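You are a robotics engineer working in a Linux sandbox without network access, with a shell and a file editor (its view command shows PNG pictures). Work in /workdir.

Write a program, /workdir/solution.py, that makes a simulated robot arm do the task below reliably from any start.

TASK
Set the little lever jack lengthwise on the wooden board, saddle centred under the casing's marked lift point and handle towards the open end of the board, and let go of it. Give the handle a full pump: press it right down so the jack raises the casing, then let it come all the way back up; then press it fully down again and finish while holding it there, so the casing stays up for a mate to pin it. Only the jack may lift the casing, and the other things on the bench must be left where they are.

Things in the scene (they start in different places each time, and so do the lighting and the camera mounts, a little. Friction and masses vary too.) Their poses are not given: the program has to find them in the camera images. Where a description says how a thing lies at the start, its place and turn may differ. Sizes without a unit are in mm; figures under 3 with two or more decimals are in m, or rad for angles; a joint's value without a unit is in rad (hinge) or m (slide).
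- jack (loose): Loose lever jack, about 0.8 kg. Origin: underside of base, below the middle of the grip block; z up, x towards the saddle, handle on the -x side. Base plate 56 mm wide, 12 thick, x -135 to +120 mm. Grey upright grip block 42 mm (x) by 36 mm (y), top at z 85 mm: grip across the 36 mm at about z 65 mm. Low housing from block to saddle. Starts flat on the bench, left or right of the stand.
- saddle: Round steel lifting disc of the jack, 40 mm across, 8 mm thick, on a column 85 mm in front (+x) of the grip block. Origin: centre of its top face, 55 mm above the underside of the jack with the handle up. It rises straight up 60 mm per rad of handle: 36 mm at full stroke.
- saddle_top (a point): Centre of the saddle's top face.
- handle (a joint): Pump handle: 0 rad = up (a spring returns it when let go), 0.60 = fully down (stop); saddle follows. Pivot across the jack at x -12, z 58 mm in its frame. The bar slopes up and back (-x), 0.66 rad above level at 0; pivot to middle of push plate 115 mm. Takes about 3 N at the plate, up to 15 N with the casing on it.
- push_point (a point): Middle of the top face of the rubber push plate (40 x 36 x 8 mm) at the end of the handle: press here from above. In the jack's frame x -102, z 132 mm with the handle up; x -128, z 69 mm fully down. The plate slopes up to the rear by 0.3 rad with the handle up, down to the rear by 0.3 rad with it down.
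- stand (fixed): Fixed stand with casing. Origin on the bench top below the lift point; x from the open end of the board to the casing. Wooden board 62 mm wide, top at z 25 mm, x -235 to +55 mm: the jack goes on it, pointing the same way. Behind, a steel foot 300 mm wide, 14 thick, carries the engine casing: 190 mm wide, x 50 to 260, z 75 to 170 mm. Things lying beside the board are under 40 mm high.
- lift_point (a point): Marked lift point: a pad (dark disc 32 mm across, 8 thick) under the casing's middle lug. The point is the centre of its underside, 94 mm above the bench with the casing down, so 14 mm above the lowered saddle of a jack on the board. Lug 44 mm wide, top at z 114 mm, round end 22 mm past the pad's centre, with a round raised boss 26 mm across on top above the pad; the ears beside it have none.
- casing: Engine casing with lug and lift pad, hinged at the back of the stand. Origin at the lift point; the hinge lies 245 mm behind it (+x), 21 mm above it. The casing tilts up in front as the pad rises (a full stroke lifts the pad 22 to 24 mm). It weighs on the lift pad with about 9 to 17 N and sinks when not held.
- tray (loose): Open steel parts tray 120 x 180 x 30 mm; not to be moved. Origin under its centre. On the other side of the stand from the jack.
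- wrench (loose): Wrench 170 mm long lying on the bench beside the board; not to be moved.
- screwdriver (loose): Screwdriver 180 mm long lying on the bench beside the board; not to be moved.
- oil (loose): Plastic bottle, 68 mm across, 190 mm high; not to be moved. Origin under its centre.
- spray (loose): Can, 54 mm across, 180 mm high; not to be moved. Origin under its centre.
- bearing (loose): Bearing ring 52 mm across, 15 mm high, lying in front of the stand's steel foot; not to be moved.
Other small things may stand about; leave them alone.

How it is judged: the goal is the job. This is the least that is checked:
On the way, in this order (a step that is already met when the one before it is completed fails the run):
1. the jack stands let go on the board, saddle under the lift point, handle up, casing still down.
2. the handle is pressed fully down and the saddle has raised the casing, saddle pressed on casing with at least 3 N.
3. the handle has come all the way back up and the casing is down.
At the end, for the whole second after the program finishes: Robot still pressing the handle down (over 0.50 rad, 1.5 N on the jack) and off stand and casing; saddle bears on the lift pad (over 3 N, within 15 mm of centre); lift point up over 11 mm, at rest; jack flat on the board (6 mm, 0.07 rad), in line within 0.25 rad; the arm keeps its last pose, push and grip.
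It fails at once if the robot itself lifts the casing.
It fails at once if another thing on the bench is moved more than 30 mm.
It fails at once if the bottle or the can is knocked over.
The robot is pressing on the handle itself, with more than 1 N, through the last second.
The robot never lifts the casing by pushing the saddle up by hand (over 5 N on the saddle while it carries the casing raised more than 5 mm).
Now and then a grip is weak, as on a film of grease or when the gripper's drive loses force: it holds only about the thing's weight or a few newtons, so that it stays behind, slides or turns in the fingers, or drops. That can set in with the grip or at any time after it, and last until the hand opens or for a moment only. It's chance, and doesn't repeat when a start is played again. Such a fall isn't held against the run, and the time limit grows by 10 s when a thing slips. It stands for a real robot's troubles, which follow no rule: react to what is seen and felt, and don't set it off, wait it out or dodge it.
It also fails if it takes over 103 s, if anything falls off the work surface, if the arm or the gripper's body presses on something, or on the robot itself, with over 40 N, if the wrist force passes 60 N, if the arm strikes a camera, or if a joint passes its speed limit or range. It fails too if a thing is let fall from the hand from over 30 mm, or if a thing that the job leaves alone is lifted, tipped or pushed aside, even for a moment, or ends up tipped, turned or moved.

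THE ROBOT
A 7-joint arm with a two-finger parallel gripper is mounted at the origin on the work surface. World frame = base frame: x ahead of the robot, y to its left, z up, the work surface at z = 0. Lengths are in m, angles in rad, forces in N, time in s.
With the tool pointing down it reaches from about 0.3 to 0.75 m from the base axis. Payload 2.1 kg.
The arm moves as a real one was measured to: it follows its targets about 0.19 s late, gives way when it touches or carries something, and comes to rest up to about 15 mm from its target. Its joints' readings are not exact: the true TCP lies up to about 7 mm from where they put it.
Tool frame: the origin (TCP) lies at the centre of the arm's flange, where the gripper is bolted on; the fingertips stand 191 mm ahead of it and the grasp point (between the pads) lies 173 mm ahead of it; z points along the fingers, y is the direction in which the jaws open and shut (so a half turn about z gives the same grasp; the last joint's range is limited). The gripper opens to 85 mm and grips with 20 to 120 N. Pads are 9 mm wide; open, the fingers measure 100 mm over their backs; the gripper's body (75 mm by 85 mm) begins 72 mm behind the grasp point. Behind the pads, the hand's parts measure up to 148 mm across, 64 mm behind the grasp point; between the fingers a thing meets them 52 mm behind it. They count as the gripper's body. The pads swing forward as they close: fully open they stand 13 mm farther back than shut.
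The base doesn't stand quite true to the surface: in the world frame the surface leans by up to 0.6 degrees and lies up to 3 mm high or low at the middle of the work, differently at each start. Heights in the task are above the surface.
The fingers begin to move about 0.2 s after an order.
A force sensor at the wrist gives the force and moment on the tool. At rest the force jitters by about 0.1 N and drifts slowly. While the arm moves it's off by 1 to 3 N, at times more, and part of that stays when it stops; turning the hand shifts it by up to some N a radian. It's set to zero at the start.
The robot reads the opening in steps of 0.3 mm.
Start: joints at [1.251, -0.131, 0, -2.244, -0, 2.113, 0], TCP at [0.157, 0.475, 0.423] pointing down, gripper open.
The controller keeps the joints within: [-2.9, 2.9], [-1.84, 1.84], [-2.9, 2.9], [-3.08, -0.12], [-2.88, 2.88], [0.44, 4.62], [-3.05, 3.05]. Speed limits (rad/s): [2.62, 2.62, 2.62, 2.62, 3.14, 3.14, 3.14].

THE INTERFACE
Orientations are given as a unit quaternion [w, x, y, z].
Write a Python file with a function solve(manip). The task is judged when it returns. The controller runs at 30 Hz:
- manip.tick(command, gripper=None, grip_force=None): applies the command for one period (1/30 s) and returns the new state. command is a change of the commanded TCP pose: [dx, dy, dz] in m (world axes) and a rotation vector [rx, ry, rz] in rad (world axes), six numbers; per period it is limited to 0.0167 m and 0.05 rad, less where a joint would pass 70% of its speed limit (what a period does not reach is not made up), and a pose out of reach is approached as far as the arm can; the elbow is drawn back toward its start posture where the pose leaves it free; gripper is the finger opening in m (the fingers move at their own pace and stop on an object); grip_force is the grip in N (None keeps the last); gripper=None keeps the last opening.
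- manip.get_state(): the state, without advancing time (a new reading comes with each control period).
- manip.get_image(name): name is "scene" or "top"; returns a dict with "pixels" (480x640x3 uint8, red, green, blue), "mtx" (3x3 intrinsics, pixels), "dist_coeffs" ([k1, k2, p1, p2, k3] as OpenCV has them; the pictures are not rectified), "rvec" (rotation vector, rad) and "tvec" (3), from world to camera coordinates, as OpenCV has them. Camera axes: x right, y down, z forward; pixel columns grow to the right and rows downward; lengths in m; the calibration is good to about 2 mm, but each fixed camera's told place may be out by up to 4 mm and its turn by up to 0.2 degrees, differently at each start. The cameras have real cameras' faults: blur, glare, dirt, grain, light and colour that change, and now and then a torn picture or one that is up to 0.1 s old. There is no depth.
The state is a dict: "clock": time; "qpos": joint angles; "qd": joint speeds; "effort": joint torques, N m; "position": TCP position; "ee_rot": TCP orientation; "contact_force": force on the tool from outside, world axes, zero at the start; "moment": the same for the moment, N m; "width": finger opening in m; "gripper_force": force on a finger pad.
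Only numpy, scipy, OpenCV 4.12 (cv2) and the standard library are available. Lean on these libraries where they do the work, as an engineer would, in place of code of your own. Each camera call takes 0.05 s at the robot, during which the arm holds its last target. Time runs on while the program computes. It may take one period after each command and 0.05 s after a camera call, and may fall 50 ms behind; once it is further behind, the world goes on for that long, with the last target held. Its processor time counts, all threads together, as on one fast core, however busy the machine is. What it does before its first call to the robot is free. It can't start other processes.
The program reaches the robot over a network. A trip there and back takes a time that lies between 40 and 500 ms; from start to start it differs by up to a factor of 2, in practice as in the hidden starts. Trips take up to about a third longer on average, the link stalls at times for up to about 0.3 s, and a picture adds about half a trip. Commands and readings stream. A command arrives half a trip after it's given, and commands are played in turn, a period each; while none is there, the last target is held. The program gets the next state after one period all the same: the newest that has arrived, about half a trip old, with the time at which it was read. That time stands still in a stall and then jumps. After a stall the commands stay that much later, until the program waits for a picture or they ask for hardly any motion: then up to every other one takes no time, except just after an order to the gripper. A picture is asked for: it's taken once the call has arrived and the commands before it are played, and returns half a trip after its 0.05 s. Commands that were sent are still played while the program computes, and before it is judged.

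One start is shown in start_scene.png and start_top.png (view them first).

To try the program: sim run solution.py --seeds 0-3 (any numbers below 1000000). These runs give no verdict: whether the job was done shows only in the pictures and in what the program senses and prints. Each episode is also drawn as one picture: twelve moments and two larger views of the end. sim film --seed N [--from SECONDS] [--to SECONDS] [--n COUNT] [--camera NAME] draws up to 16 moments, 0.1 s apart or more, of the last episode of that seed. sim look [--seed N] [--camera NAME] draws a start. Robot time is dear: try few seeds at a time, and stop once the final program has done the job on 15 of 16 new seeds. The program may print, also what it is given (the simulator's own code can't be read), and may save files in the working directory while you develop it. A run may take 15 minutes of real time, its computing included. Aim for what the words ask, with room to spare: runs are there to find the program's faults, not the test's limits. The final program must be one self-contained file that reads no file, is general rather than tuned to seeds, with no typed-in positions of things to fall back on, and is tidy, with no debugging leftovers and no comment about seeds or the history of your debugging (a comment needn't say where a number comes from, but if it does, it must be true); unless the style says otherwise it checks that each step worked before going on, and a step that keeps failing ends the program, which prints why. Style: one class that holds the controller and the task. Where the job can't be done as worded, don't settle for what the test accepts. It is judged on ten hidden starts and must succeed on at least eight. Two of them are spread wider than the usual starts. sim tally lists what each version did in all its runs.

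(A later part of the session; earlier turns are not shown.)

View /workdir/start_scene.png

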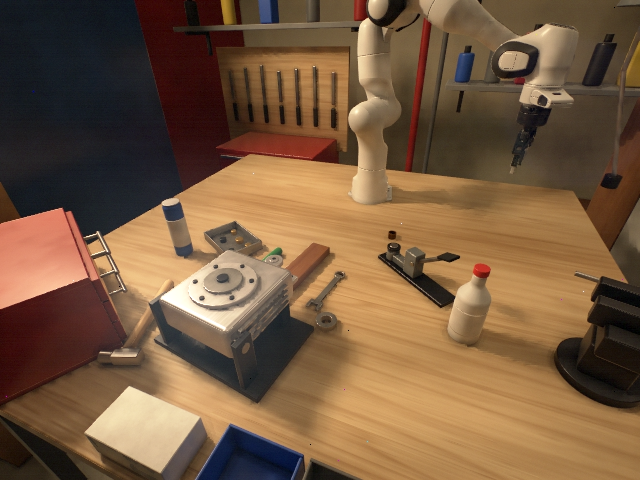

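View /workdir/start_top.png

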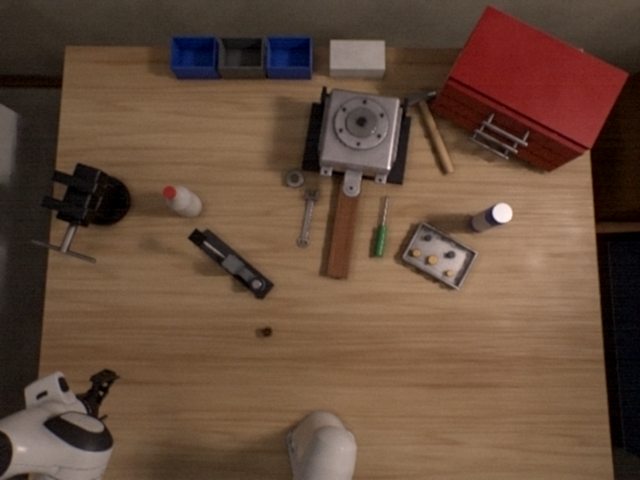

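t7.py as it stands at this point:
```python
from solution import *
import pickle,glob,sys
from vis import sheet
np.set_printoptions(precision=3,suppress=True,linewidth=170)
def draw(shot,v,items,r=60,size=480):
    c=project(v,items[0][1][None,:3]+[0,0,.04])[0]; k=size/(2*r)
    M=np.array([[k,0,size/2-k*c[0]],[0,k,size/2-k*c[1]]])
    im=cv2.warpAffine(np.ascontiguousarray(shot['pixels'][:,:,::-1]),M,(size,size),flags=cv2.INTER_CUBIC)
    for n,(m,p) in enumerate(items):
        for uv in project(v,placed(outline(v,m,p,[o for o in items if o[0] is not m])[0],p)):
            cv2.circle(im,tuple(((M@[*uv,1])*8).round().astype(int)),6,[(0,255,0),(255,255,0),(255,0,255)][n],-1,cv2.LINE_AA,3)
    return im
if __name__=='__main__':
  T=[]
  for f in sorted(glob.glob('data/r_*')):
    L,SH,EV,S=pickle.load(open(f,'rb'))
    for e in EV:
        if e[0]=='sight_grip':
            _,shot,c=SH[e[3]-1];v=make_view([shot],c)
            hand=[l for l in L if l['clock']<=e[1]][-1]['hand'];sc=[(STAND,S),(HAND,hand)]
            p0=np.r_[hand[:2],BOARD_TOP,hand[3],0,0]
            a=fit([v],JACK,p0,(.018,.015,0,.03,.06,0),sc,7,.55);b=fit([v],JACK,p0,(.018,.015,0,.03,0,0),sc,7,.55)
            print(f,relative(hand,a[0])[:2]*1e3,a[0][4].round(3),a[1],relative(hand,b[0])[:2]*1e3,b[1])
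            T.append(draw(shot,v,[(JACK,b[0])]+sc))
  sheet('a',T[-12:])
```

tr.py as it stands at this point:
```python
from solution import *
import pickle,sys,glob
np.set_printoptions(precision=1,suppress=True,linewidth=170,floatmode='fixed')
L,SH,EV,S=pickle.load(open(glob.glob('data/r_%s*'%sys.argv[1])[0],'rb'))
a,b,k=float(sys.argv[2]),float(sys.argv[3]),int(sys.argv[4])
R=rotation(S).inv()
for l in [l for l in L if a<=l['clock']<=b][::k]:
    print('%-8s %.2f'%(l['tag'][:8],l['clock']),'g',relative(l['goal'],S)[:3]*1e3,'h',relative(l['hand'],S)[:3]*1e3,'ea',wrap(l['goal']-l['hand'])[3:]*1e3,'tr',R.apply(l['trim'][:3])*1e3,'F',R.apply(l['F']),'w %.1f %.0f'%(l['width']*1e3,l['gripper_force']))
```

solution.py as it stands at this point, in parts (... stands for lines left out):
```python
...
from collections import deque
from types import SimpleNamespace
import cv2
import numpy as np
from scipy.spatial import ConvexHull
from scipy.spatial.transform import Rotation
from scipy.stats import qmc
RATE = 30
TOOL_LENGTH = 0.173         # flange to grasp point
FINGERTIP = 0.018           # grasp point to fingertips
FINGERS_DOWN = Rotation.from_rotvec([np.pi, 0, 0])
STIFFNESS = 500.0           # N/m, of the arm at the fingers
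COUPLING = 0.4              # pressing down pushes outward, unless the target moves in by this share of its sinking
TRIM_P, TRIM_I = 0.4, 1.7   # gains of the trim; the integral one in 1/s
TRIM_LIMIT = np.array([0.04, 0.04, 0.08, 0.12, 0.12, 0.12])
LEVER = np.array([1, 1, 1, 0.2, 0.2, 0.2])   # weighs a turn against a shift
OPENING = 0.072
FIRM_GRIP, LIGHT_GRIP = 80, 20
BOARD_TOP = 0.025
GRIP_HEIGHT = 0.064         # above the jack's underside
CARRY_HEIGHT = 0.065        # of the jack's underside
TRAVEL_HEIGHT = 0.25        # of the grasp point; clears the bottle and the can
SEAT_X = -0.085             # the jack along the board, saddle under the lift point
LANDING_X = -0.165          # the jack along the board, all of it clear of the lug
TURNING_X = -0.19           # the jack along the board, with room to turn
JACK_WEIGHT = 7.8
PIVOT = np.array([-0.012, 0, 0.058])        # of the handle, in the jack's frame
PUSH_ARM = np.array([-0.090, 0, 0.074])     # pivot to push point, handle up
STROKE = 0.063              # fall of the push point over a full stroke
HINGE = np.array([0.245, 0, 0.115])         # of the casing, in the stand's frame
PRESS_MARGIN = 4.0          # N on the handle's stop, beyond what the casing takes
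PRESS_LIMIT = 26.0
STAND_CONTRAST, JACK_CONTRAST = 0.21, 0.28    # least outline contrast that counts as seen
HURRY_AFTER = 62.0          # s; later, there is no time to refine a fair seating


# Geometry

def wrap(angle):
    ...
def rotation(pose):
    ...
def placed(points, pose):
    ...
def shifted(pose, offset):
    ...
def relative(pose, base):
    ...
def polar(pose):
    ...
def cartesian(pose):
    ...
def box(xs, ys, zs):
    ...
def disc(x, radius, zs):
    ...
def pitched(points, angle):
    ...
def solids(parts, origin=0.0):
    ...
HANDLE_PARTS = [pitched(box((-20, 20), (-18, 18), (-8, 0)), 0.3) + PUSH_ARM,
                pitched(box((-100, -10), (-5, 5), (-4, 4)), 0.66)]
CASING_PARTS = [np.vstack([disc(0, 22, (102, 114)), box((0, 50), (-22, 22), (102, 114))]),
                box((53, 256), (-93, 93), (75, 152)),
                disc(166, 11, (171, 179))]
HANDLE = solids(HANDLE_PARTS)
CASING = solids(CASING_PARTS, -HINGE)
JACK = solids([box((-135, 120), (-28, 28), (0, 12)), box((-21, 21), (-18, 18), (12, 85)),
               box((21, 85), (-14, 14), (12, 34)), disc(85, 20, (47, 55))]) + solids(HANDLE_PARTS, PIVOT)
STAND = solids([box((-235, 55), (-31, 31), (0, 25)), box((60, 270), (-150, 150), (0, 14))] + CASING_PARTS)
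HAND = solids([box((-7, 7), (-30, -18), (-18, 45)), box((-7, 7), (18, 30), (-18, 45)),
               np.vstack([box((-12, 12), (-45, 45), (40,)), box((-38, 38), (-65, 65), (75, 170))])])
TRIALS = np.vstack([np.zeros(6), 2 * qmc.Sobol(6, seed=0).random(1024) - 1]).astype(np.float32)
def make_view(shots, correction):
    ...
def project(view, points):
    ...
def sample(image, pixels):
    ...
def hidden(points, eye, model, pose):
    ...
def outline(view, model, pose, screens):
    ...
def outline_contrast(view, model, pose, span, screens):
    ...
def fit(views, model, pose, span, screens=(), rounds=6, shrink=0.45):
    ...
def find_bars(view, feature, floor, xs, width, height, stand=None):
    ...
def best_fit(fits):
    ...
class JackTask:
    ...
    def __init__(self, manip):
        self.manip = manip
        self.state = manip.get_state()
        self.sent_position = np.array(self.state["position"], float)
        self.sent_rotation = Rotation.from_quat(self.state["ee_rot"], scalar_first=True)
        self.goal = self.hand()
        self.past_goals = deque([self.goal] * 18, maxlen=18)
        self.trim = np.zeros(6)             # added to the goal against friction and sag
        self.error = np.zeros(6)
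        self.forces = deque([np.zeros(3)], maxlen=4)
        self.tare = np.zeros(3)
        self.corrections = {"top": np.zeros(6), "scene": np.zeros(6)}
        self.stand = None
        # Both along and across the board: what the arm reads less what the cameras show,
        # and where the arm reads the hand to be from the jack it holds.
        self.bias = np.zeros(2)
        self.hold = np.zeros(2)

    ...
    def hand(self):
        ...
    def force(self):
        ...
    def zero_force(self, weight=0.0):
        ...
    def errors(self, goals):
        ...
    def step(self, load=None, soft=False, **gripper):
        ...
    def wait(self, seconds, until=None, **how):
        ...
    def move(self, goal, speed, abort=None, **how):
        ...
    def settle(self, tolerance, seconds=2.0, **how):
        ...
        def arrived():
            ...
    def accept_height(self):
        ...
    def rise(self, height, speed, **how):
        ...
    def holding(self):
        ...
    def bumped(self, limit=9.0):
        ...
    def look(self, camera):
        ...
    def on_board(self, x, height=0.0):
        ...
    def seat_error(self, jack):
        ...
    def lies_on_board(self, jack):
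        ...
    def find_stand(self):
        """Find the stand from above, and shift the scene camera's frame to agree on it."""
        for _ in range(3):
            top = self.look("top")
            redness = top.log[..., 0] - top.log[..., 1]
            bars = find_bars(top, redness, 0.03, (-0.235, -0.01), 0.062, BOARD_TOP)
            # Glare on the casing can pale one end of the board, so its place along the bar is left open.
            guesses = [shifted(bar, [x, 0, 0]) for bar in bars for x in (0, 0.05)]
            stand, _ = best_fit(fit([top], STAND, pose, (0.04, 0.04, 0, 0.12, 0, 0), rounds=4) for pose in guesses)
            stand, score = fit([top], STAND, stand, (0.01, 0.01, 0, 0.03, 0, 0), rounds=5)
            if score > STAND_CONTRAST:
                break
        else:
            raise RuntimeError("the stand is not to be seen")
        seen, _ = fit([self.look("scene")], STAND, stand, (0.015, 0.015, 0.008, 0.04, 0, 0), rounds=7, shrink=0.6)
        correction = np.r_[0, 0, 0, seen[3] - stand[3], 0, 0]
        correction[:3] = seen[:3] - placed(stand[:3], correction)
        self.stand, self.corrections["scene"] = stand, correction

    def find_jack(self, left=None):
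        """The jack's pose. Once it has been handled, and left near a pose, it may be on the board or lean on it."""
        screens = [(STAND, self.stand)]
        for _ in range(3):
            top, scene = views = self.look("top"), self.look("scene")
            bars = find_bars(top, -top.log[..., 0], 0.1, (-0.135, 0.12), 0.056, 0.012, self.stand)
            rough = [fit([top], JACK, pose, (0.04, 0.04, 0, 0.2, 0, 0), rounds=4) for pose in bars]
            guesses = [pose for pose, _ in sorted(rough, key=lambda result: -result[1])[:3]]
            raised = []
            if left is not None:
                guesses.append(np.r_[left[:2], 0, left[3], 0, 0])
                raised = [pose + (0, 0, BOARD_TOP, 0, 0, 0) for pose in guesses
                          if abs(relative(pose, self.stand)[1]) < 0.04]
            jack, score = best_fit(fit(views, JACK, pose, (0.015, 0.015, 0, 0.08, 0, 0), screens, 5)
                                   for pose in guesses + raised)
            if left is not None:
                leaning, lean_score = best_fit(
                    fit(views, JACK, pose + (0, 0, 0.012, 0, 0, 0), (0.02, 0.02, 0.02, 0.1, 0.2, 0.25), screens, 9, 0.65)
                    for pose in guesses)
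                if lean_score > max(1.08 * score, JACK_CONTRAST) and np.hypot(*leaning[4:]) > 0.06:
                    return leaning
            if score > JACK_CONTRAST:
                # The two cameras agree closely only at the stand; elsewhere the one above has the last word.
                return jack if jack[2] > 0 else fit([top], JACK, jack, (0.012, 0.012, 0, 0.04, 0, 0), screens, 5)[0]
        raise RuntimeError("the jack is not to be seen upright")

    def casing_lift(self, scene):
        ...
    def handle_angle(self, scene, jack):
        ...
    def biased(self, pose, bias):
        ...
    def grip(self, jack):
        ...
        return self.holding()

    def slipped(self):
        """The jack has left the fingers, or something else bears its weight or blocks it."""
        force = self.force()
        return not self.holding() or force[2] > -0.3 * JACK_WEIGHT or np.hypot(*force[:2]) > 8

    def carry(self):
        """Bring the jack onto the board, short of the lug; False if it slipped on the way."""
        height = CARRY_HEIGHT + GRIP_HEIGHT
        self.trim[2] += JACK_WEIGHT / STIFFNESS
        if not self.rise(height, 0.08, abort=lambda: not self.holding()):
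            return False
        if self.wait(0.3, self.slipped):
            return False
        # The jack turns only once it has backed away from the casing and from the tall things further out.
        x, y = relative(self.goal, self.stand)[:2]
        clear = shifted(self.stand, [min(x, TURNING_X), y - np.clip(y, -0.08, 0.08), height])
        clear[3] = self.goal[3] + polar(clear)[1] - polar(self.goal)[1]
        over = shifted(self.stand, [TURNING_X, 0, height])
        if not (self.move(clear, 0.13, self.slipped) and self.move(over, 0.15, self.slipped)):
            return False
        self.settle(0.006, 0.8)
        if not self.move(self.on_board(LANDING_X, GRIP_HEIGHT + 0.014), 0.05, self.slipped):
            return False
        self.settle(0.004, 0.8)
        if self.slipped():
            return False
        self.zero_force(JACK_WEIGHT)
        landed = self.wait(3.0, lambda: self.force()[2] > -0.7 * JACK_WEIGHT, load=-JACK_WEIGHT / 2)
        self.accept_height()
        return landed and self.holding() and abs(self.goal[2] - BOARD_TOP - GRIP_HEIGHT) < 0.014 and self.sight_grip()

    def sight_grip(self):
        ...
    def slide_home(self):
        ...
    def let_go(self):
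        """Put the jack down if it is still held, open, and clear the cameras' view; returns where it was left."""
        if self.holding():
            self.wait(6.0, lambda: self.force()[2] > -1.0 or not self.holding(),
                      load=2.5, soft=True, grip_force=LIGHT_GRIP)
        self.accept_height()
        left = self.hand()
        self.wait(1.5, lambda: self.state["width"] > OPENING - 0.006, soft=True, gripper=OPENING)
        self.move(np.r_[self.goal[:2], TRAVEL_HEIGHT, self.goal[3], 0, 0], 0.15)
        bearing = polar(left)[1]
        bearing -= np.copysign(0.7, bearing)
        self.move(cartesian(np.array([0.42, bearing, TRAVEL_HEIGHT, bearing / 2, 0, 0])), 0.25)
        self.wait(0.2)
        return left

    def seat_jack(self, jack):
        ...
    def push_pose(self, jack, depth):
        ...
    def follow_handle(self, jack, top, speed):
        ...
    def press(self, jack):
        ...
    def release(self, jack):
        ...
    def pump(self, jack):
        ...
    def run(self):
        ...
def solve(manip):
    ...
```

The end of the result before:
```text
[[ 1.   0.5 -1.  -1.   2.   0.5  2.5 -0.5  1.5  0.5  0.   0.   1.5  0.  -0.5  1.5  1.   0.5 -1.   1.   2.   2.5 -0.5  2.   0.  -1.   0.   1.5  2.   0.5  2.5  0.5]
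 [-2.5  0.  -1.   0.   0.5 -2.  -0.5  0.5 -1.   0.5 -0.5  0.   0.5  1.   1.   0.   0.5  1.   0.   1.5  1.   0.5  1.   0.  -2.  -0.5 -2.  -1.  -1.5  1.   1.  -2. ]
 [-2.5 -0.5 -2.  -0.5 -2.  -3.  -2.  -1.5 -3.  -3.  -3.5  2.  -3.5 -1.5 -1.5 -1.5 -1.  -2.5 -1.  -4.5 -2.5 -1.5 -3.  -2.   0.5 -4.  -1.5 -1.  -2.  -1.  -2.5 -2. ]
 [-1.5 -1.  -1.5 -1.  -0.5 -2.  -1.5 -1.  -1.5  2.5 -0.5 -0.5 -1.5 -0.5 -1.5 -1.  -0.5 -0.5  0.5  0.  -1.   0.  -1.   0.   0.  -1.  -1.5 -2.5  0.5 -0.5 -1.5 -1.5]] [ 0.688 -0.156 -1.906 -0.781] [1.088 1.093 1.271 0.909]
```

```bash
cd /workdir; cat > drop.py <<'E'

_st2=JackTask.step;_D=dict(n=None)
def _step2(self,*a,**k):
    if _D['n'] is None and _TAG[0]=='carry' and self.hand()[2]>.115:
        th={54:.22,53:.13,64:.06,60:.025}[int(self.stand[0]*100+.3)]
        if abs(relative(self.hand(),self.stand)[1])<th: _D['n']=0;print('DROP',self.state['clock'],relative(self.hand(),self.stand))
    if _D['n'] is not None:
        if _D['n']==0: k['gripper']=.045
        if _D['n']==6: k['gripper']=0.
        _D['n']+=1
    _st2(self,*a,**k)
JackTask.step=_step2
E
cat solution.py hook.py drop.py > dev.py; sim run dev.py --seeds 111,116,106,123
```

```text
seed 111: ran (74.93 s, 5.58 s of it while the program computed)
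  peaks (forces smoothed over 0.04 s; joint_speed as a share of its limit): {'wrist_N': 24.74, 'joint_speed': 0.47}
  printed:
    0.0 find_stand None [ 0.54  -0.107  0.     0.087  0.     0.   ] [-0.009  0.006 -0.008 -0.008  0.     0.   ]
    0.0 find_jack [0.553 0.24  0.    2.087 0.    0.   ] score 0.556 seat 
    10.9 grip True err [-2.872 -1.561 -3.562 -3.867 -0.32  10.697] F [0.24  0.162 2.524] q7 -1.71 bias [0. 0.] hold [0.673 0.   ]
    11.8 carry False
    The jack is not held as it should be: letting go to look again.
    16.3 let_go 
    16.3 find_jack [0.551 0.239 0.    2.09  0.    0.   ] score 0.577 seat 
    25.9 grip True err [-3.882 -0.664 -3.127  2.264 -3.708 11.099] F [-0.17   0.1    2.223] q7 -1.66 bias [0. 0.] hold [-1.279  0.   ]
    DROP 29.8583 [-0.184  0.218  0.132  1.633 -0.007 -0.016]
    30.3 carry False
    The jack is not held as it should be: letting go to look again.
    33.7 let_go 
    33.7 find_jack [ 0.361  0.012  0.017  1.09   0.103 -0.056] score 0.515 seat [-122.871  205.375  -16.77  1002.942  102.867  -55.949]
    41.8 grip True err [-2.158  1.648 -2.011  2.393 -0.402  2.464] F [-0.137  0.989  0.616] q7 -0.82 bias [0. 0.] hold [-0.589  0.   ]
    47.4 sight_grip True hold [1.908 8.475] z 0.09485612436085505 (array([ 0.377, -0.131,  0.025,  0.101,  0.003,  0.   ]), np.float32(0.55372906))
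    47.4 carry True
    50.4 slide_home None err [-0.376  1.525  1.994  1.344  6.638  2.207] F [-0.816 -0.265 -3.534] q7 -0.31 bias [0.954 8.475] hold [1.908 8.475]
    53.8 let_go 
    53.8 find_jack [ 0.459 -0.113  0.025  0.085  0.     0.   ] score 0.545 seat [ 4.077  1.025  0.    -1.814  0.     0.   ]
    Jack seated, saddle off centre by [4.1 1. ] mm.
    Pressed 65 mm with 23 N: casing up 28 mm.
    63.8 press True
    Let up: handle at 0.02 rad, casing up 1 mm, saddle 4 mm off.
    66.9 release True
    Pressed 64 mm with 23 N: casing up 28 mm.
    73.5 press True
    r_21550_1066 stand score 0.4452933073043823
seed 116: ran (28.88 s, 4.5 s of it while the program computed)
  peaks (forces smoothed over 0.04 s; joint_speed as a share of its limit): {'wrist_N': 9.49, 'joint_speed': 0.25}
  printed:
    0.0 find_stand None [0.53  0.151 0.    0.222 0.    0.   ] [-0.002 -0.005 -0.001  0.004  0.     0.   ]
    0.0 find_jack [ 0.46  -0.414  0.    -0.407  0.     0.   ] score 0.476 seat 
    13.2 grip True err [-1.372  1.027  0.809 -0.231  0.969  0.195] F [-1.493  1.423  3.361] q7 -0.36 bias [0. 0.] hold [-0.159  0.   ]
    DROP 17.2917 [-0.139 -0.126  0.131 -0.17   0.013 -0.014]
    17.9 carry False
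    The jack is not held as it should be: letting go to look again.
    21.0 let_go 
    Stopped: the jack is not to be seen upright
    r_21443_1507 stand score 0.3093329071998596
seed 106: ran (93.8 s, 8.08 s of it while the program computed)
  peaks (forces smoothed over 0.04 s; joint_speed as a share of its limit): {'wrist_N': 25.5, 'joint_speed': 0.7}
  printed:
    0.0 find_stand None [ 0.644 -0.038  0.    -0.02   0.     0.   ] [-0.005 -0.002 -0.004  0.004  0.     0.   ]
    0.0 find_jack [0.593 0.227 0.    0.795 0.    0.   ] score 0.518 seat 
    11.4 grip True err [-0.078 -0.816 -1.387 -0.789  1.962  1.348] F [-2.829 -0.613  3.16 ] q7 -0.46 bias [0. 0.] hold [-1.212  0.   ]
    DROP 14.8 [-0.178  0.057  0.128  0.273  0.008 -0.014]
    15.7 carry False
    The jack is not held as it should be: letting go to look again.
    18.7 let_go 
    18.7 find_jack [ 0.439 -0.159 -0.012 -0.068  0.105 -0.297] score 0.308 seat [-118.285 -129.989  -46.225  -47.508  104.834 -297.116]
    29.2 grip False err [ -5.973   7.716 -14.197  -2.257  16.298   5.424] F [-0.29  -0.307  7.415] q7 0.26 bias [0. 0.] hold [2.459 0.   ]
    The jack is not held as it should be: letting go to look again.
    32.4 let_go 
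    32.4 find_jack [ 0.445 -0.173 -0.016  0.056 -0.073 -0.5  ] score 0.319 seat [-112.106 -132.618  -34.326   76.303  -73.245 -499.927]
    42.2 grip False err [-3.427  7.584 -9.592 -3.297  2.539  4.567] F [ 1.168 -0.519  5.939] q7 0.81 bias [0. 0.] hold [1.566 0.   ]
    The jack is not held as it should be: letting go to look again.
    45.4 let_go 
    45.4 find_jack [ 0.448 -0.174 -0.015  0.048 -0.089 -0.507] score 0.326 seat [-108.703 -134.765  -32.569   68.605  -88.775 -506.622]
    55.3 grip False err [-3.099  6.223 -8.807 -1.646  6.733  4.745] F [ 0.997 -0.501  5.831] q7 0.85 bias [0. 0.] hold [1.823 0.   ]
    The jack is not held as it should be: letting go to look again.
    58.5 let_go 
    58.5 find_jack [ 0.452 -0.175 -0.017  0.041 -0.077 -0.507] score 0.322 seat [-104.755 -136.485  -35.595   60.775  -76.909 -506.655]
    68.4 grip False err [ -3.92    7.584 -10.795  -2.989   2.699   1.1  ] F [ 0.6   -0.451  5.574] q7 0.81 bias [0. 0.] hold [1.88 0.  ]
    The jack is not held as it should be: letting go to look again.
    71.5 let_go 
    71.5 find_jack [ 0.437 -0.154  0.003  2.933 -0.201  0.206] score 0.323 seat 
    83.3 grip True err [ -3.      7.025  -6.329  -0.877 -10.531  -4.82 ] F [-2.234  0.586  9.917] q7 2.76 bias [0. 0.] hold [0.924 0.   ]
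    83.6 carry False
    The jack is not held as it should be: letting go to look again.
    89.6 let_go 
    89.6 find_jack [ 0.454 -0.15   0.    -0.257  0.     0.   ] score 0.318 seat 
    Stopped: the jack could not be set under the lift point
    r_21621_375 stand score 0.44409921765327454
seed 123: ran (68.99 s, 5.47 s of it while the program computed)
  peaks (forces smoothed over 0.04 s; joint_speed as a share of its limit): {'wrist_N': 27.73, 'joint_speed': 0.4}
  printed:
    0.0 find_stand None [ 0.605 -0.093  0.    -0.154  0.     0.   ] [-0.009 -0.008 -0.004 -0.     0.     0.   ]
    0.0 find_jack [ 0.437 -0.307  0.    -2.925  0.     0.   ] score 0.412 seat 
    12.0 grip True err [ -2.479   0.98   -3.258   1.516 -13.764  -0.545] F [-2.196  0.811  4.771] q7 2.26 bias [0. 0.] hold [0.454 0.   ]
    DROP 16.4167 [-0.183 -0.024  0.127 -0.419  0.019  0.01 ]
    16.8 carry False
    The jack is not held as it should be: letting go to look again.
    19.6 let_go 
    19.6 find_jack [ 0.41  -0.067  0.025 -0.318  0.     0.   ] score 0.401 seat [-112.65   -17.513    0.    -163.696    0.       0.   ]
    26.7 grip True err [-2.476  0.928 -1.377  1.067  0.696 -0.682] F [-1.076 -0.001  2.623] q7 0.16 bias [0. 0.] hold [-0.125  0.   ]
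    30.3 slide_home None err [ 0.603  0.04   1.968  1.103 -0.157  0.565] F [-1.214 -0.123 -3.439] q7 0.0 bias [0. 0.] hold [-0.125  0.   ]
    33.8 let_go 
    33.8 find_jack [ 0.515 -0.077  0.025 -0.154  0.     0.   ] score 0.343 seat [-5.986  2.008  0.     0.701  0.     0.   ]
    42.3 grip True err [ 0.997 -0.197 -1.685 -0.023  1.155 -0.924] F [-0.777  0.101  1.275] q7 -0.01 bias [ 0.    -2.055] hold [-1.704 -2.055]
    44.6 slide_home None err [ 0.393 -0.703  1.861  1.985  3.79  -3.003] F [-0.88   0.331 -2.34 ] q7 -0.01 bias [ 0.    -2.055] hold [-1.704 -2.055]
    48.1 let_go 
    48.1 find_jack [ 0.523 -0.08   0.025 -0.16   0.     0.   ] score 0.341 seat [ 1.659  0.021  0.    -5.265  0.     0.   ]
    Jack seated, saddle off centre by [1.7 0. ] mm.
    Pressed 69 mm with 22 N: casing up 25 mm.
    57.2 press True
    Let up: handle at 0.00 rad, casing up 0 mm, saddle 1 mm off.
    60.4 release True
    Pressed 68 mm with 27 N: casing up 24 mm.
    67.6 press True
    r_21534_932 stand score 0.26822277903556824
seed 106 drawn, picture: /workdir/pics/film_46_106.png
seed 111 drawn, picture: /workdir/pics/film_46_111.png
seed 116 drawn, picture: /workdir/pics/film_46_116.png
seed 123 drawn, picture: /workdir/pics/film_46_123.png
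4 run
```

View /workdir/pics/film_46_116.png

```bash
cd /workdir; cat > t11.py <<'E'
from t7 import *
T=[]
for f,k in (('21443',0),('21621',0),('21550',1)):
    L,SH,EV,S=pickle.load(open(glob.glob('data/r_%s*'%f)[0],'rb'))
    e=[e for e in EV if e[0]=='let_go'][k]
    for _,shot,c in SH[e[3]:e[3]+2]:
        T.append(draw(shot,make_view([shot],c),[(JACK[:0]+STAND[:1],shifted(S,[-.12,0,0])*1)][:0]+[(solids([box((0,1),(0,1),(0,1))]),shifted(S,[-.18,-.05,0]))],90,640))
sheet('a',T[::2]+T[1::2],3)
E
python3 t11.py; python3 tr.py 21550 10.6 12 2
```

View /workdir/pics/a.png

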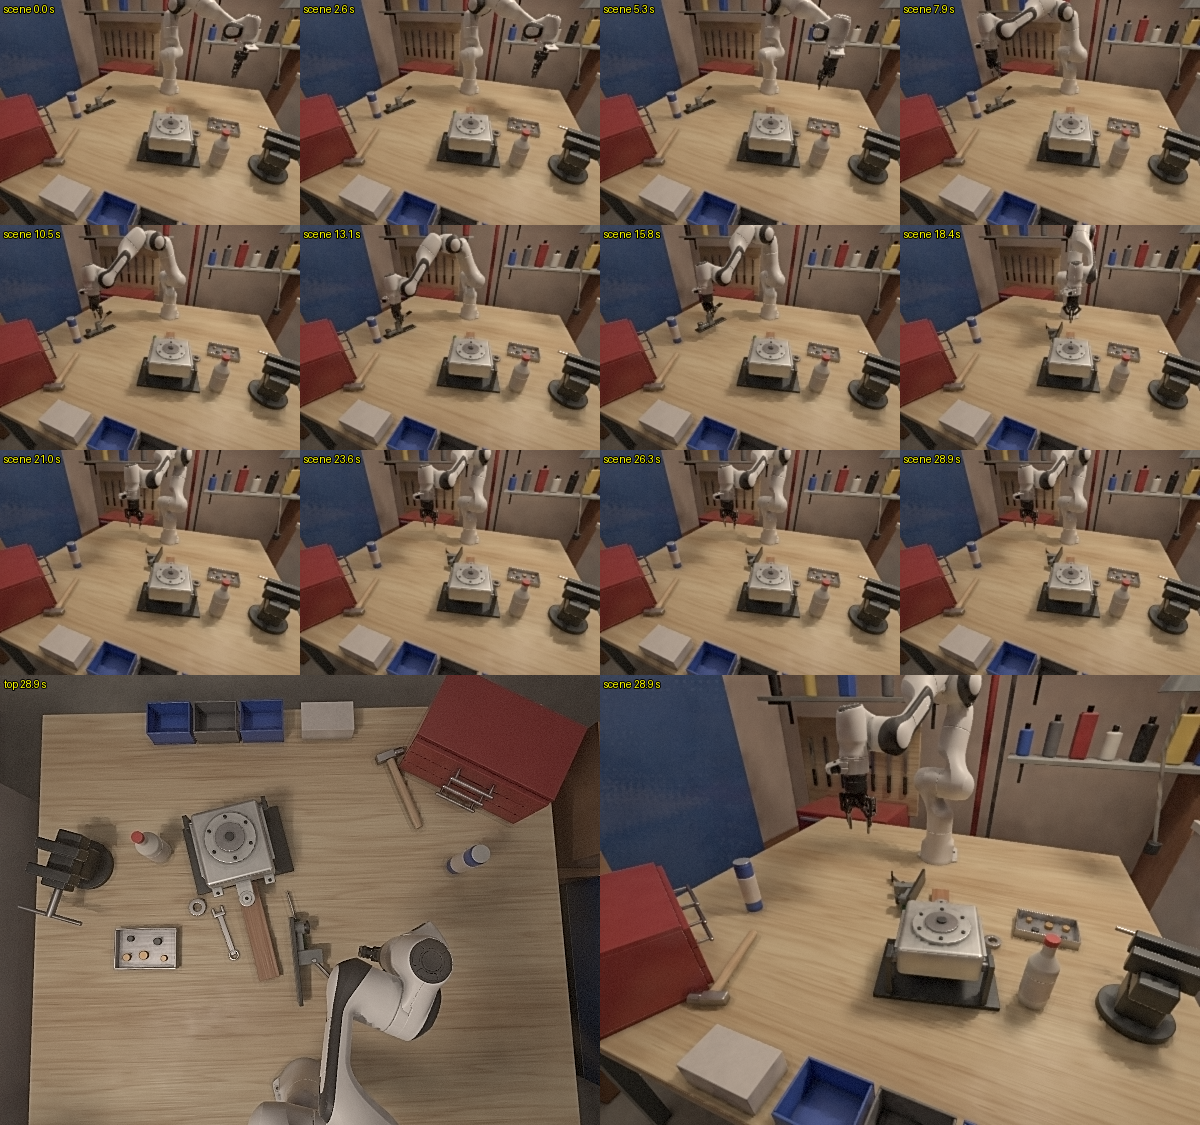

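```text
grip     10.61 g [ 43.1 344.7  64.0] h [ 42.2 344.2  65.1] ea [-9.8  2.3  0.2] tr [ 4.2  0.7 -0.7] F [0.2 0.2 0.0] w 52.3 2
grip     10.68 g [ 43.1 344.7  64.0] h [ 44.9 345.5  66.5] ea [-8.3  1.3  8.5] tr [ 4.8  0.8 -0.7] F [1.2 0.4 0.6] w 41.1 1
grip     10.75 g [ 43.1 344.7  64.0] h [ 46.0 346.0  67.6] ea [-7.0  0.6 10.8] tr [ 5.9  0.9 -0.7] F [ 2.3  0.2 -0.0] w 33.9 82
grip     10.82 g [ 43.1 344.7  64.0] h [ 46.1 346.0  67.6] ea [-6.0  0.2 10.8] tr [ 6.3  0.8 -0.7] F [ 1.4 -0.1  0.3] w 33.9 83
grip     10.88 g [ 43.1 344.7  64.0] h [ 46.1 346.0  67.6] ea [-5.7 -0.2 10.7] tr [ 6.0  0.7 -0.7] F [ 0.3 -0.0  2.1] w 33.9 83
grip     10.95 g [ 43.1 344.7  64.0] h [ 46.1 346.0  67.6] ea [-3.9 -0.3 10.7] tr [ 5.7  0.8 -0.7] F [0.3 0.1 2.5] w 33.9 83
carry    11.02 g [ 43.1 344.7  65.1] h [ 46.0 346.0  67.5] ea [-3.1 -0.6 10.5] tr [ 4.6  0.4 13.8] F [0.2 0.2 2.4] w 34.7 53
carry    11.08 g [ 43.1 344.7  68.4] h [ 46.2 346.0  67.4] ea [-2.1 -0.7 10.5] tr [ 4.0  0.1 13.2] F [-0.4  0.0  2.4] w 35.0 43
carry    11.15 g [ 43.1 344.7  73.5] h [ 46.2 346.0  67.4] ea [-1.8 -0.7 10.5] tr [ 3.5 -0.1 12.7] F [-1.1 -0.2  2.7] w 35.0 42
carry    11.22 g [ 43.1 344.7  80.2] h [ 46.2 346.0  67.4] ea [-1.5 -0.7 10.6] tr [ 3.1 -0.3 12.5] F [-1.4 -0.3  2.7] w 35.0 42
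carry    11.28 g [ 43.1 344.7  88.1] h [ 46.3 346.0  67.8] ea [-0.9 -0.8  9.4] tr [ 2.7 -0.4 13.0] F [-1.1 -0.3 -0.3] w 35.0 41
carry    11.35 g [ 43.1 344.7  96.5] h [ 46.4 346.0  68.3] ea [-0.2 -0.9  8.0] tr [ 2.3 -0.6 13.3] F [-0.7 -0.2 -3.3] w 35.0 41
carry    11.41 g [ 43.1 344.7 104.9] h [ 46.6 346.0  69.0] ea [-0.1 -1.0  6.7] tr [ 1.8 -0.7 13.2] F [-0.8 -0.3 -3.4] w 35.0 40
carry    11.48 g [ 43.1 344.7 112.7] h [ 47.0 345.9  71.1] ea [-0.1 -1.0  4.6] tr [ 1.3 -0.9 13.3] F [-0.5 -0.4 -3.5] w 35.0 38
carry    11.55 g [ 43.1 344.7 119.5] h [ 47.2 345.8  74.9] ea [-0.2 -0.8  2.2] tr [ 0.8 -1.0 13.2] F [-0.4 -0.8 -4.0] w 35.0 34
carry    11.62 g [ 43.1 344.7 124.6] h [ 47.5 345.8  80.9] ea [-0.3 -0.5 -0.0] tr [ 0.2 -1.1 13.2] F [-0.4 -1.1 -3.7] w 35.0 29
carry    11.68 g [ 43.1 344.7 127.9] h [ 47.8 345.8  88.9] ea [-0.4  0.0 -1.5] tr [-0.4 -1.2 13.0] F [-0.3 -0.8 -3.1] w 34.2 40
carry    11.75 g [ 43.1 344.7 129.0] h [ 47.9 345.8  98.1] ea [-0.7  0.6 -2.0] tr [-1.0 -1.3 12.7] F [-0.5 -0.8 -3.1] w 33.6 42
carry    11.82 g [ 43.1 344.7 129.0] h [ 48.0 345.9 107.4] ea [-0.9  1.2 -1.5] tr [-1.6 -1.5 12.9] F [-0.6 -1.1 -2.9] w 32.0 42
let_go   11.88 g [ 43.1 344.7 112.2] h [ 48.8 346.3 117.1] ea [-1.0  1.3  3.2] tr [-1.3 -1.9 29.9] F [ 0.1 -1.2 -1.4] w 16.4 0
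let_go   11.95 g [ 43.1 344.7 112.2] h [ 49.6 346.8 126.3] ea [-1.1  1.4  8.6] tr [-0.3 -2.1 29.9] F [ 0.7 -0.8 -0.2] w 1.4 0
```

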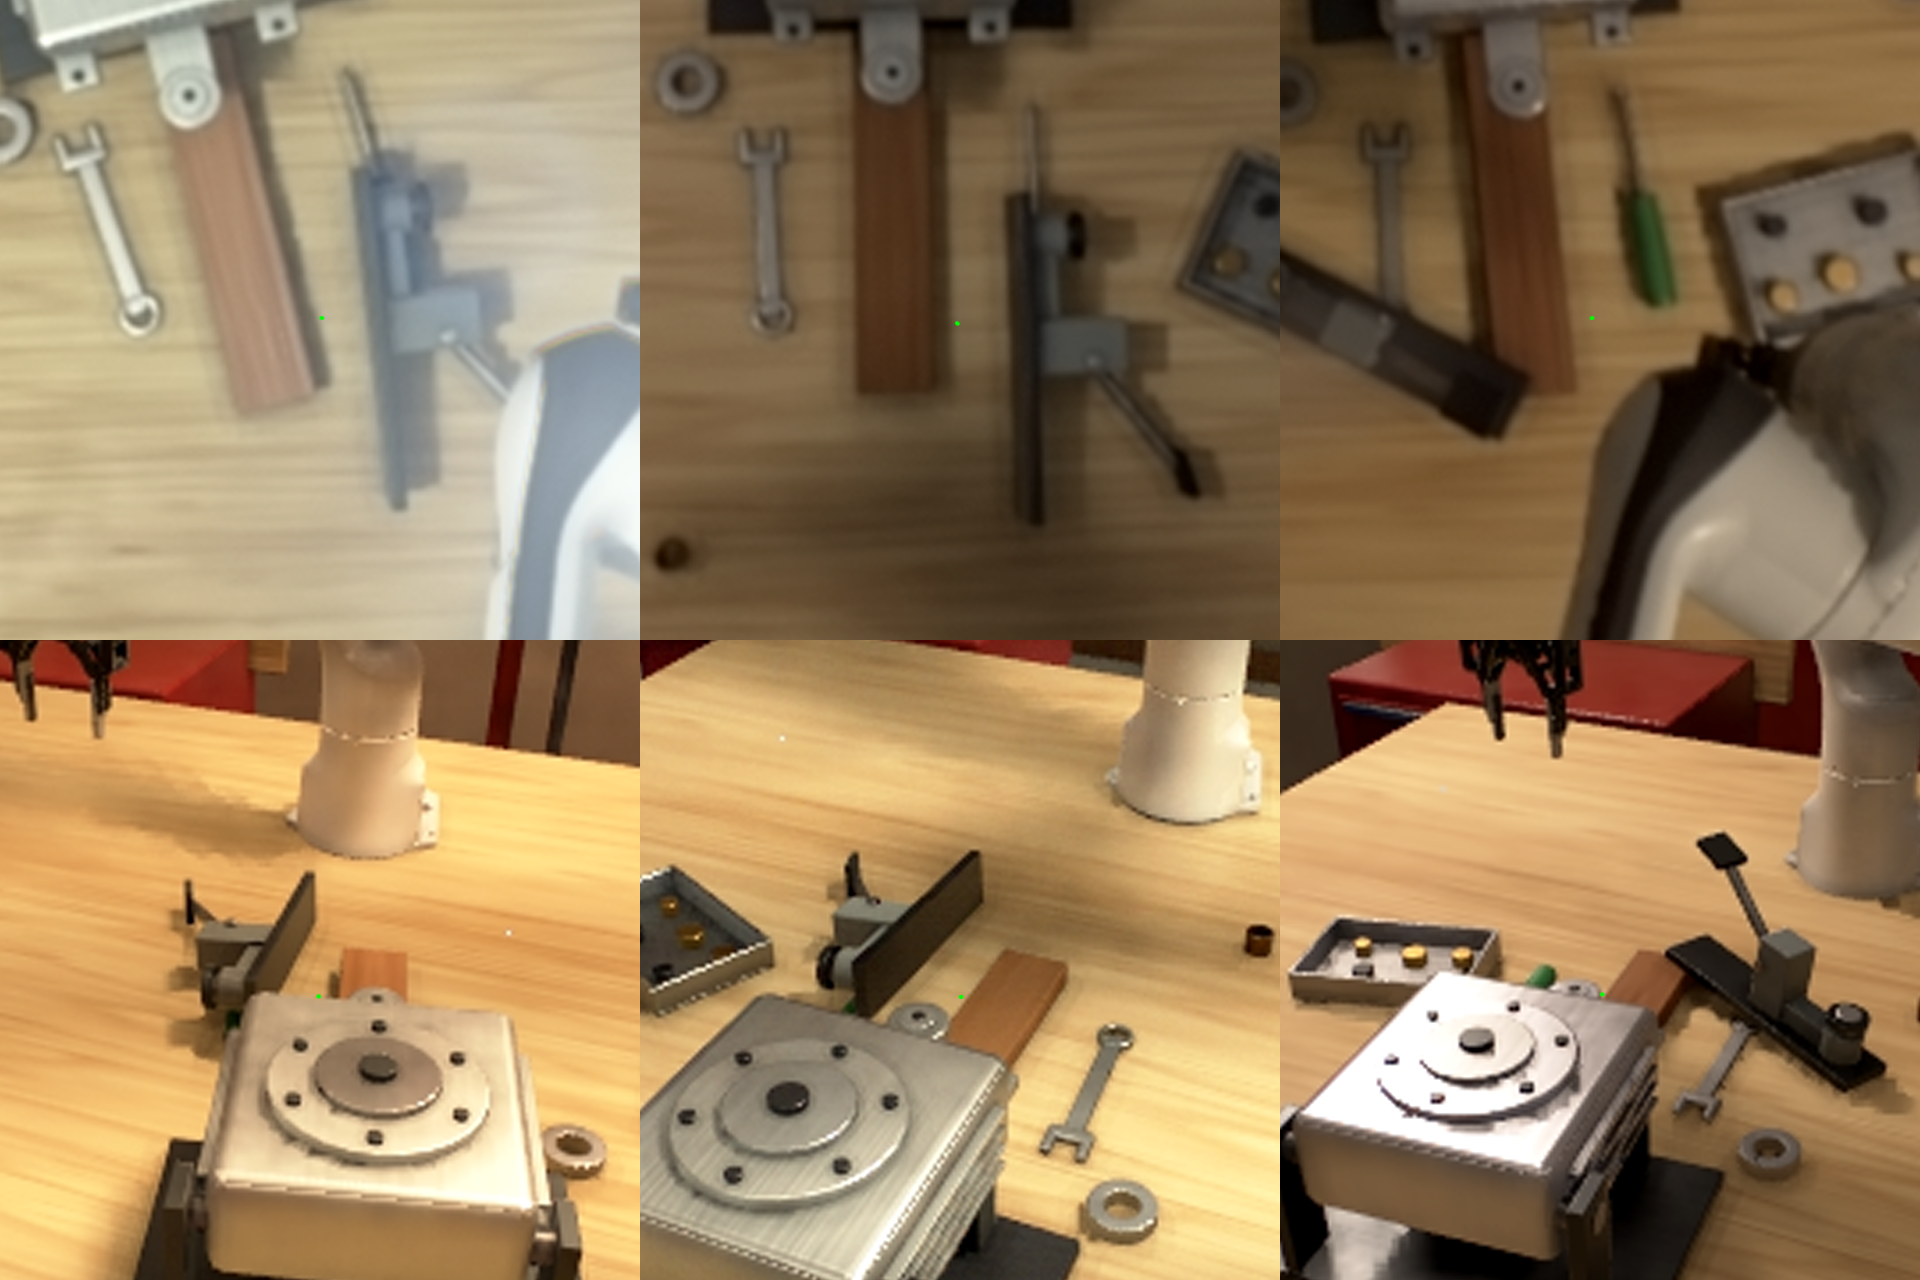

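```bash
cd /workdir; python3 - <<'E'
s=open('solution.py').read()
def rep(a,b,n=1):
    global s
    assert s.count(a)==n,(a,s.count(a))
    s=s.replace(a,b)
a=s.index("    def carry(self):");b=s.index("        self.settle(0.006, 0.8)")
s=s[:a]+'''    def carry(self):
        """Bring the jack onto the board, short of the lug; False if the grip failed on the way."""
        def weak():
            return self.state["gripper_force"] < 0.75 * FIRM_GRIP

        def give_up():
            """A weak grip is given up only where the bench is free to set the jack down."""
            return self.slipped() or weak() and abs(relative(self.hand(), self.stand)[1]) > 0.27

        height = CARRY_HEIGHT + GRIP_HEIGHT
        self.trim[2] += JACK_WEIGHT / STIFFNESS
        if not self.rise(height, 0.08, abort=weak) or self.wait(0.3, lambda: weak() or self.slipped()):
            return False
        for pose in self.carry_route(height):
            if not self.move(pose, 0.15, give_up):
                return False
'''+s[b:]
rep('''    def carry(self):''','''    def carry_route(self, height):
        """Poses that take the lifted jack to above the board.

        It turns only once it has backed away from the casing and from the tall things further out. It passes
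        the tools and the board's edge crosswise, because lengthwise it would roll over if it fell on them.
        """
        x, y = relative(self.goal, self.stand)[:2]
        clear = shifted(self.stand, [min(x, TURNING_X), y - np.clip(y, -0.08, 0.08), height])
        clear[3] = self.goal[3] + polar(clear)[1] - polar(self.goal)[1]
        over = shifted(self.stand, [TURNING_X, 0, height])
        turn = clear[3] - self.stand[3]
        crosswise = self.stand[3] + np.copysign(np.clip(abs(turn), 1.1, np.pi - 1.1), turn)
        turned = [np.r_[clear[:3], crosswise, 0, 0]] if abs(crosswise - clear[3]) > 0.1 else []
        return [clear, *turned, np.r_[over[:3], crosswise, 0, 0], over]

    def carry(self):''')
rep("bearing -= np.copysign(0.7, bearing)","bearing += 0.9 if bearing < 0.2 else -0.9")
rep("STAND_CONTRAST, JACK_CONTRAST = 0.21, 0.28    # least outline contrast that counts as seen","LEAST_CONTRAST = 0.21       # of an outline that counts as seen")
rep("score > STAND_CONTRAST","score > LEAST_CONTRAST")
rep("max(1.08 * score, JACK_CONTRAST) and np.hypot(*leaning[4:]) > 0.06:","max(1.08 * score, self.jack_contrast) and np.hypot(*leaning[4:]) > 0.06 and leaning[2] > 0:")
rep("""            if score > JACK_CONTRAST:
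""","""            if score > self.jack_contrast:
                if left is None:
                    self.jack_contrast = max(LEAST_CONTRAST, 0.65 * score)
""")
rep("""        self.stand = None
""","""        self.stand = None
        self.jack_contrast = LEAST_CONTRAST     # raised once the jack has been seen in this light
""")
open('solution.py','w').write(s)
E
cat solution.py > gap.py; cat >> gap.py <<'E'
def solve(manip):
    np.set_printoptions(precision=3,suppress=True,linewidth=170)
    t=JackTask(manip)
    for b,r,sg in((0.7,0.5,1),(0.7,0.5,-1)):
        for z,v in((.25,.25),(.119,.14),(.07,.07),(.25,.15)):
            t.move(cartesian(np.array([r,b,z,b+sg*np.pi,0,0])),v); t.settle(.003,1.5)
            print(t.state['clock'],t.errors(t.goal),t.trim,t.state['qpos'])
E
sim run gap.py --seeds 3; cat solution.py hook.py drop.py > dev.py; sim run dev.py --seeds 116,106
```

```text
seed 3: ran (25.44 s)
  peaks (forces smoothed over 0.04 s; joint_speed as a share of its limit): {'wrist_N': 1.05, 'joint_speed': 0.69}
  printed:
    3.875 [-0.001 -0.001  0.     0.001 -0.007 -0.   ] [-0.003 -0.003  0.002  0.029  0.002 -0.001] [ 1.468 -0.179 -0.741 -2.243 -0.141  2.113 -3.033]
    6.275 [ 0.001 -0.001 -0.001 -0.003  0.     0.005] [ 0.002  0.008 -0.014 -0.003  0.014 -0.015] [ 2.494 -0.3   -1.799 -2.368 -0.427  2.39  -2.839]
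    7.9083 [-0.    -0.002 -0.001 -0.001 -0.005  0.005] [ 0.002  0.007 -0.015 -0.005  0.011 -0.011] [ 2.639 -0.476 -1.971 -2.356 -0.696  2.433 -2.656]
    9.6 [ 0.     0.001  0.001 -0.001 -0.006  0.003] [-0.002 -0.003 -0.015  0.009 -0.019  0.009] [ 2.013 -0.438 -1.216 -2.233 -0.458  2.034 -2.799]
    18.0667 [-0.004 -0.003 -0.002  0.    -0.014  0.002] [-0.006 -0.003 -0.01  -0.018 -0.005  0.007] [-0.039 -0.172  0.713 -2.238  0.134  2.118  3.04 ]
    20.5083 [ 0.     0.002 -0.001  0.     0.002 -0.011] [ 0.01   0.001 -0.028  0.005  0.016  0.032] [-1.097 -0.293  1.805 -2.369  0.409  2.394  2.852]
    22.2 [-0.002  0.    -0.     0.001 -0.004 -0.005] [ 0.008  0.002 -0.029  0.008  0.015  0.025] [-1.245 -0.474  1.978 -2.357  0.692  2.436  2.658]
    23.9417 [ 0.001 -0.001  0.001  0.    -0.004 -0.001] [-0.003 -0.001 -0.027 -0.007 -0.014  0.008] [-0.614 -0.428  1.219 -2.23   0.451  2.035  2.804]
seed 3 drawn, picture: /workdir/pics/film_47_3.png
1 run
seed 116: ran (68.48 s, 5.17 s of it while the program computed)
  peaks (forces smoothed over 0.04 s; joint_speed as a share of its limit): {'wrist_N': 29.82, 'joint_speed': 0.43}
  printed:
    0.0 find_stand None [0.53  0.151 0.    0.222 0.    0.   ] [-0.002 -0.005 -0.001  0.003  0.     0.   ]
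    0.0 find_jack [ 0.46  -0.414  0.    -0.407  0.     0.   ] score 0.476 seat 
    13.1 grip True err [-1.512  0.679 -0.312  0.005  2.565  0.678] F [-1.323  1.183  2.251] q7 -0.36 bias [0. 0.] hold [-1.131  0.   ]
    DROP 17.7417 [-0.138 -0.129  0.131 -1.096  0.001 -0.012]
    18.3 carry False
    The jack is not held as it should be: letting go to look again.
    21.8 let_go 
    21.8 find_jack [ 0.348  0.074  0.025 -0.817  0.     0.   ] score 0.43 seat [ -150.942  -108.013     0.    -1039.337     0.        0.   ]
    31.0 grip True err [-1.782 -1.152 -2.385 -1.337  4.056 -6.365] F [-0.85   0.165  1.552] q7 0.99 bias [0. 0.] hold [-0.616  0.   ]
    37.7 sight_grip True hold [-4.601 -6.779] z 0.0999237156385129 (array([0.37 , 0.121, 0.029, 0.26 , 0.072, 0.   ]), np.float32(0.47946194))
    37.7 carry True
    42.3 slide_home None err [-4.391 -0.874  2.002  0.849  1.505  0.425] F [ 1.316 -0.169 -2.984] q7 0.05 bias [-2.301 -6.779] hold [-4.601 -6.779]
    46.4 let_go 
    46.4 find_jack [0.446 0.128 0.025 0.239 0.    0.   ] score 0.265 seat [-1.689 -2.148  0.    16.348  0.     0.   ]
    Jack seated, saddle off centre by [-1.7 -2.1] mm.
    Pressed 66 mm with 28 N: casing up 24 mm.
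    57.3 press True
    Let up: handle at 0.00 rad, casing up -0 mm, saddle 4 mm off.
    60.4 release True
    Pressed 69 mm with 23 N: casing up 24 mm.
    67.1 press True
    r_21890_1507 stand score 0.3093329071998596
seed 106: ran (68.32 s, 5.27 s of it while the program computed)
  peaks (forces smoothed over 0.04 s; joint_speed as a share of its limit): {'wrist_N': 23.5, 'joint_speed': 0.44}
  printed:
    0.0 find_stand None [ 0.644 -0.038  0.    -0.02   0.     0.   ] [-0.005 -0.002 -0.004  0.004  0.     0.   ]
    0.0 find_jack [0.593 0.227 0.    0.796 0.    0.   ] score 0.52 seat 
    11.1 grip True err [-0.184 -0.562 -1.04  -2.333  1.796  1.133] F [-3.217 -0.924  3.902] q7 -0.46 bias [0. 0.] hold [-1.282  0.   ]
    DROP 14.8667 [-0.177  0.058  0.127  1.091  0.001  0.007]
    15.3 carry False
    The jack is not held as it should be: letting go to look again.
    18.7 let_go 
    18.7 find_jack [ 0.44  -0.018  0.025  0.948  0.     0.   ] score 0.557 seat [-156.284   85.672    0.     967.832    0.       0.   ]
    28.6 grip True err [-1.942  1.054 -2.073  1.74   5.323  6.457] F [-1.64  -0.693  2.681] q7 -0.99 bias [0. 0.] hold [-0.908  0.   ]
    35.8 sight_grip True hold [-2.965  5.322] z 0.09177264098771981 (array([ 0.483, -0.04 ,  0.024, -0.02 , -0.008,  0.   ]), np.float32(0.64490706))
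    35.8 carry True
    40.4 slide_home None err [-3.154 -0.618  1.247  0.649  3.683 -0.932] F [ 1.611 -0.16  -3.089] q7 -0.03 bias [-1.482  5.322] hold [-2.965  5.322]
    44.6 let_go 
    44.6 find_jack [ 0.561 -0.034  0.025 -0.008  0.     0.   ] score 0.549 seat [ 2.084  3.111  0.    12.042  0.     0.   ]
    Jack seated, saddle off centre by [2.1 3.1] mm.
    Pressed 70 mm with 22 N: casing up 27 mm.
    56.1 press True
    Let up: handle at -0.01 rad, casing up 1 mm, saddle 1 mm off.
    59.4 release True
    Pressed 69 mm with 21 N: casing up 27 mm.
    66.9 press True
    r_21886_375 stand score 0.44409921765327454
seed 106 drawn, picture: /workdir/pics/film_49_106.png
seed 116 drawn, picture: /workdir/pics/film_49_116.png
2 run
```

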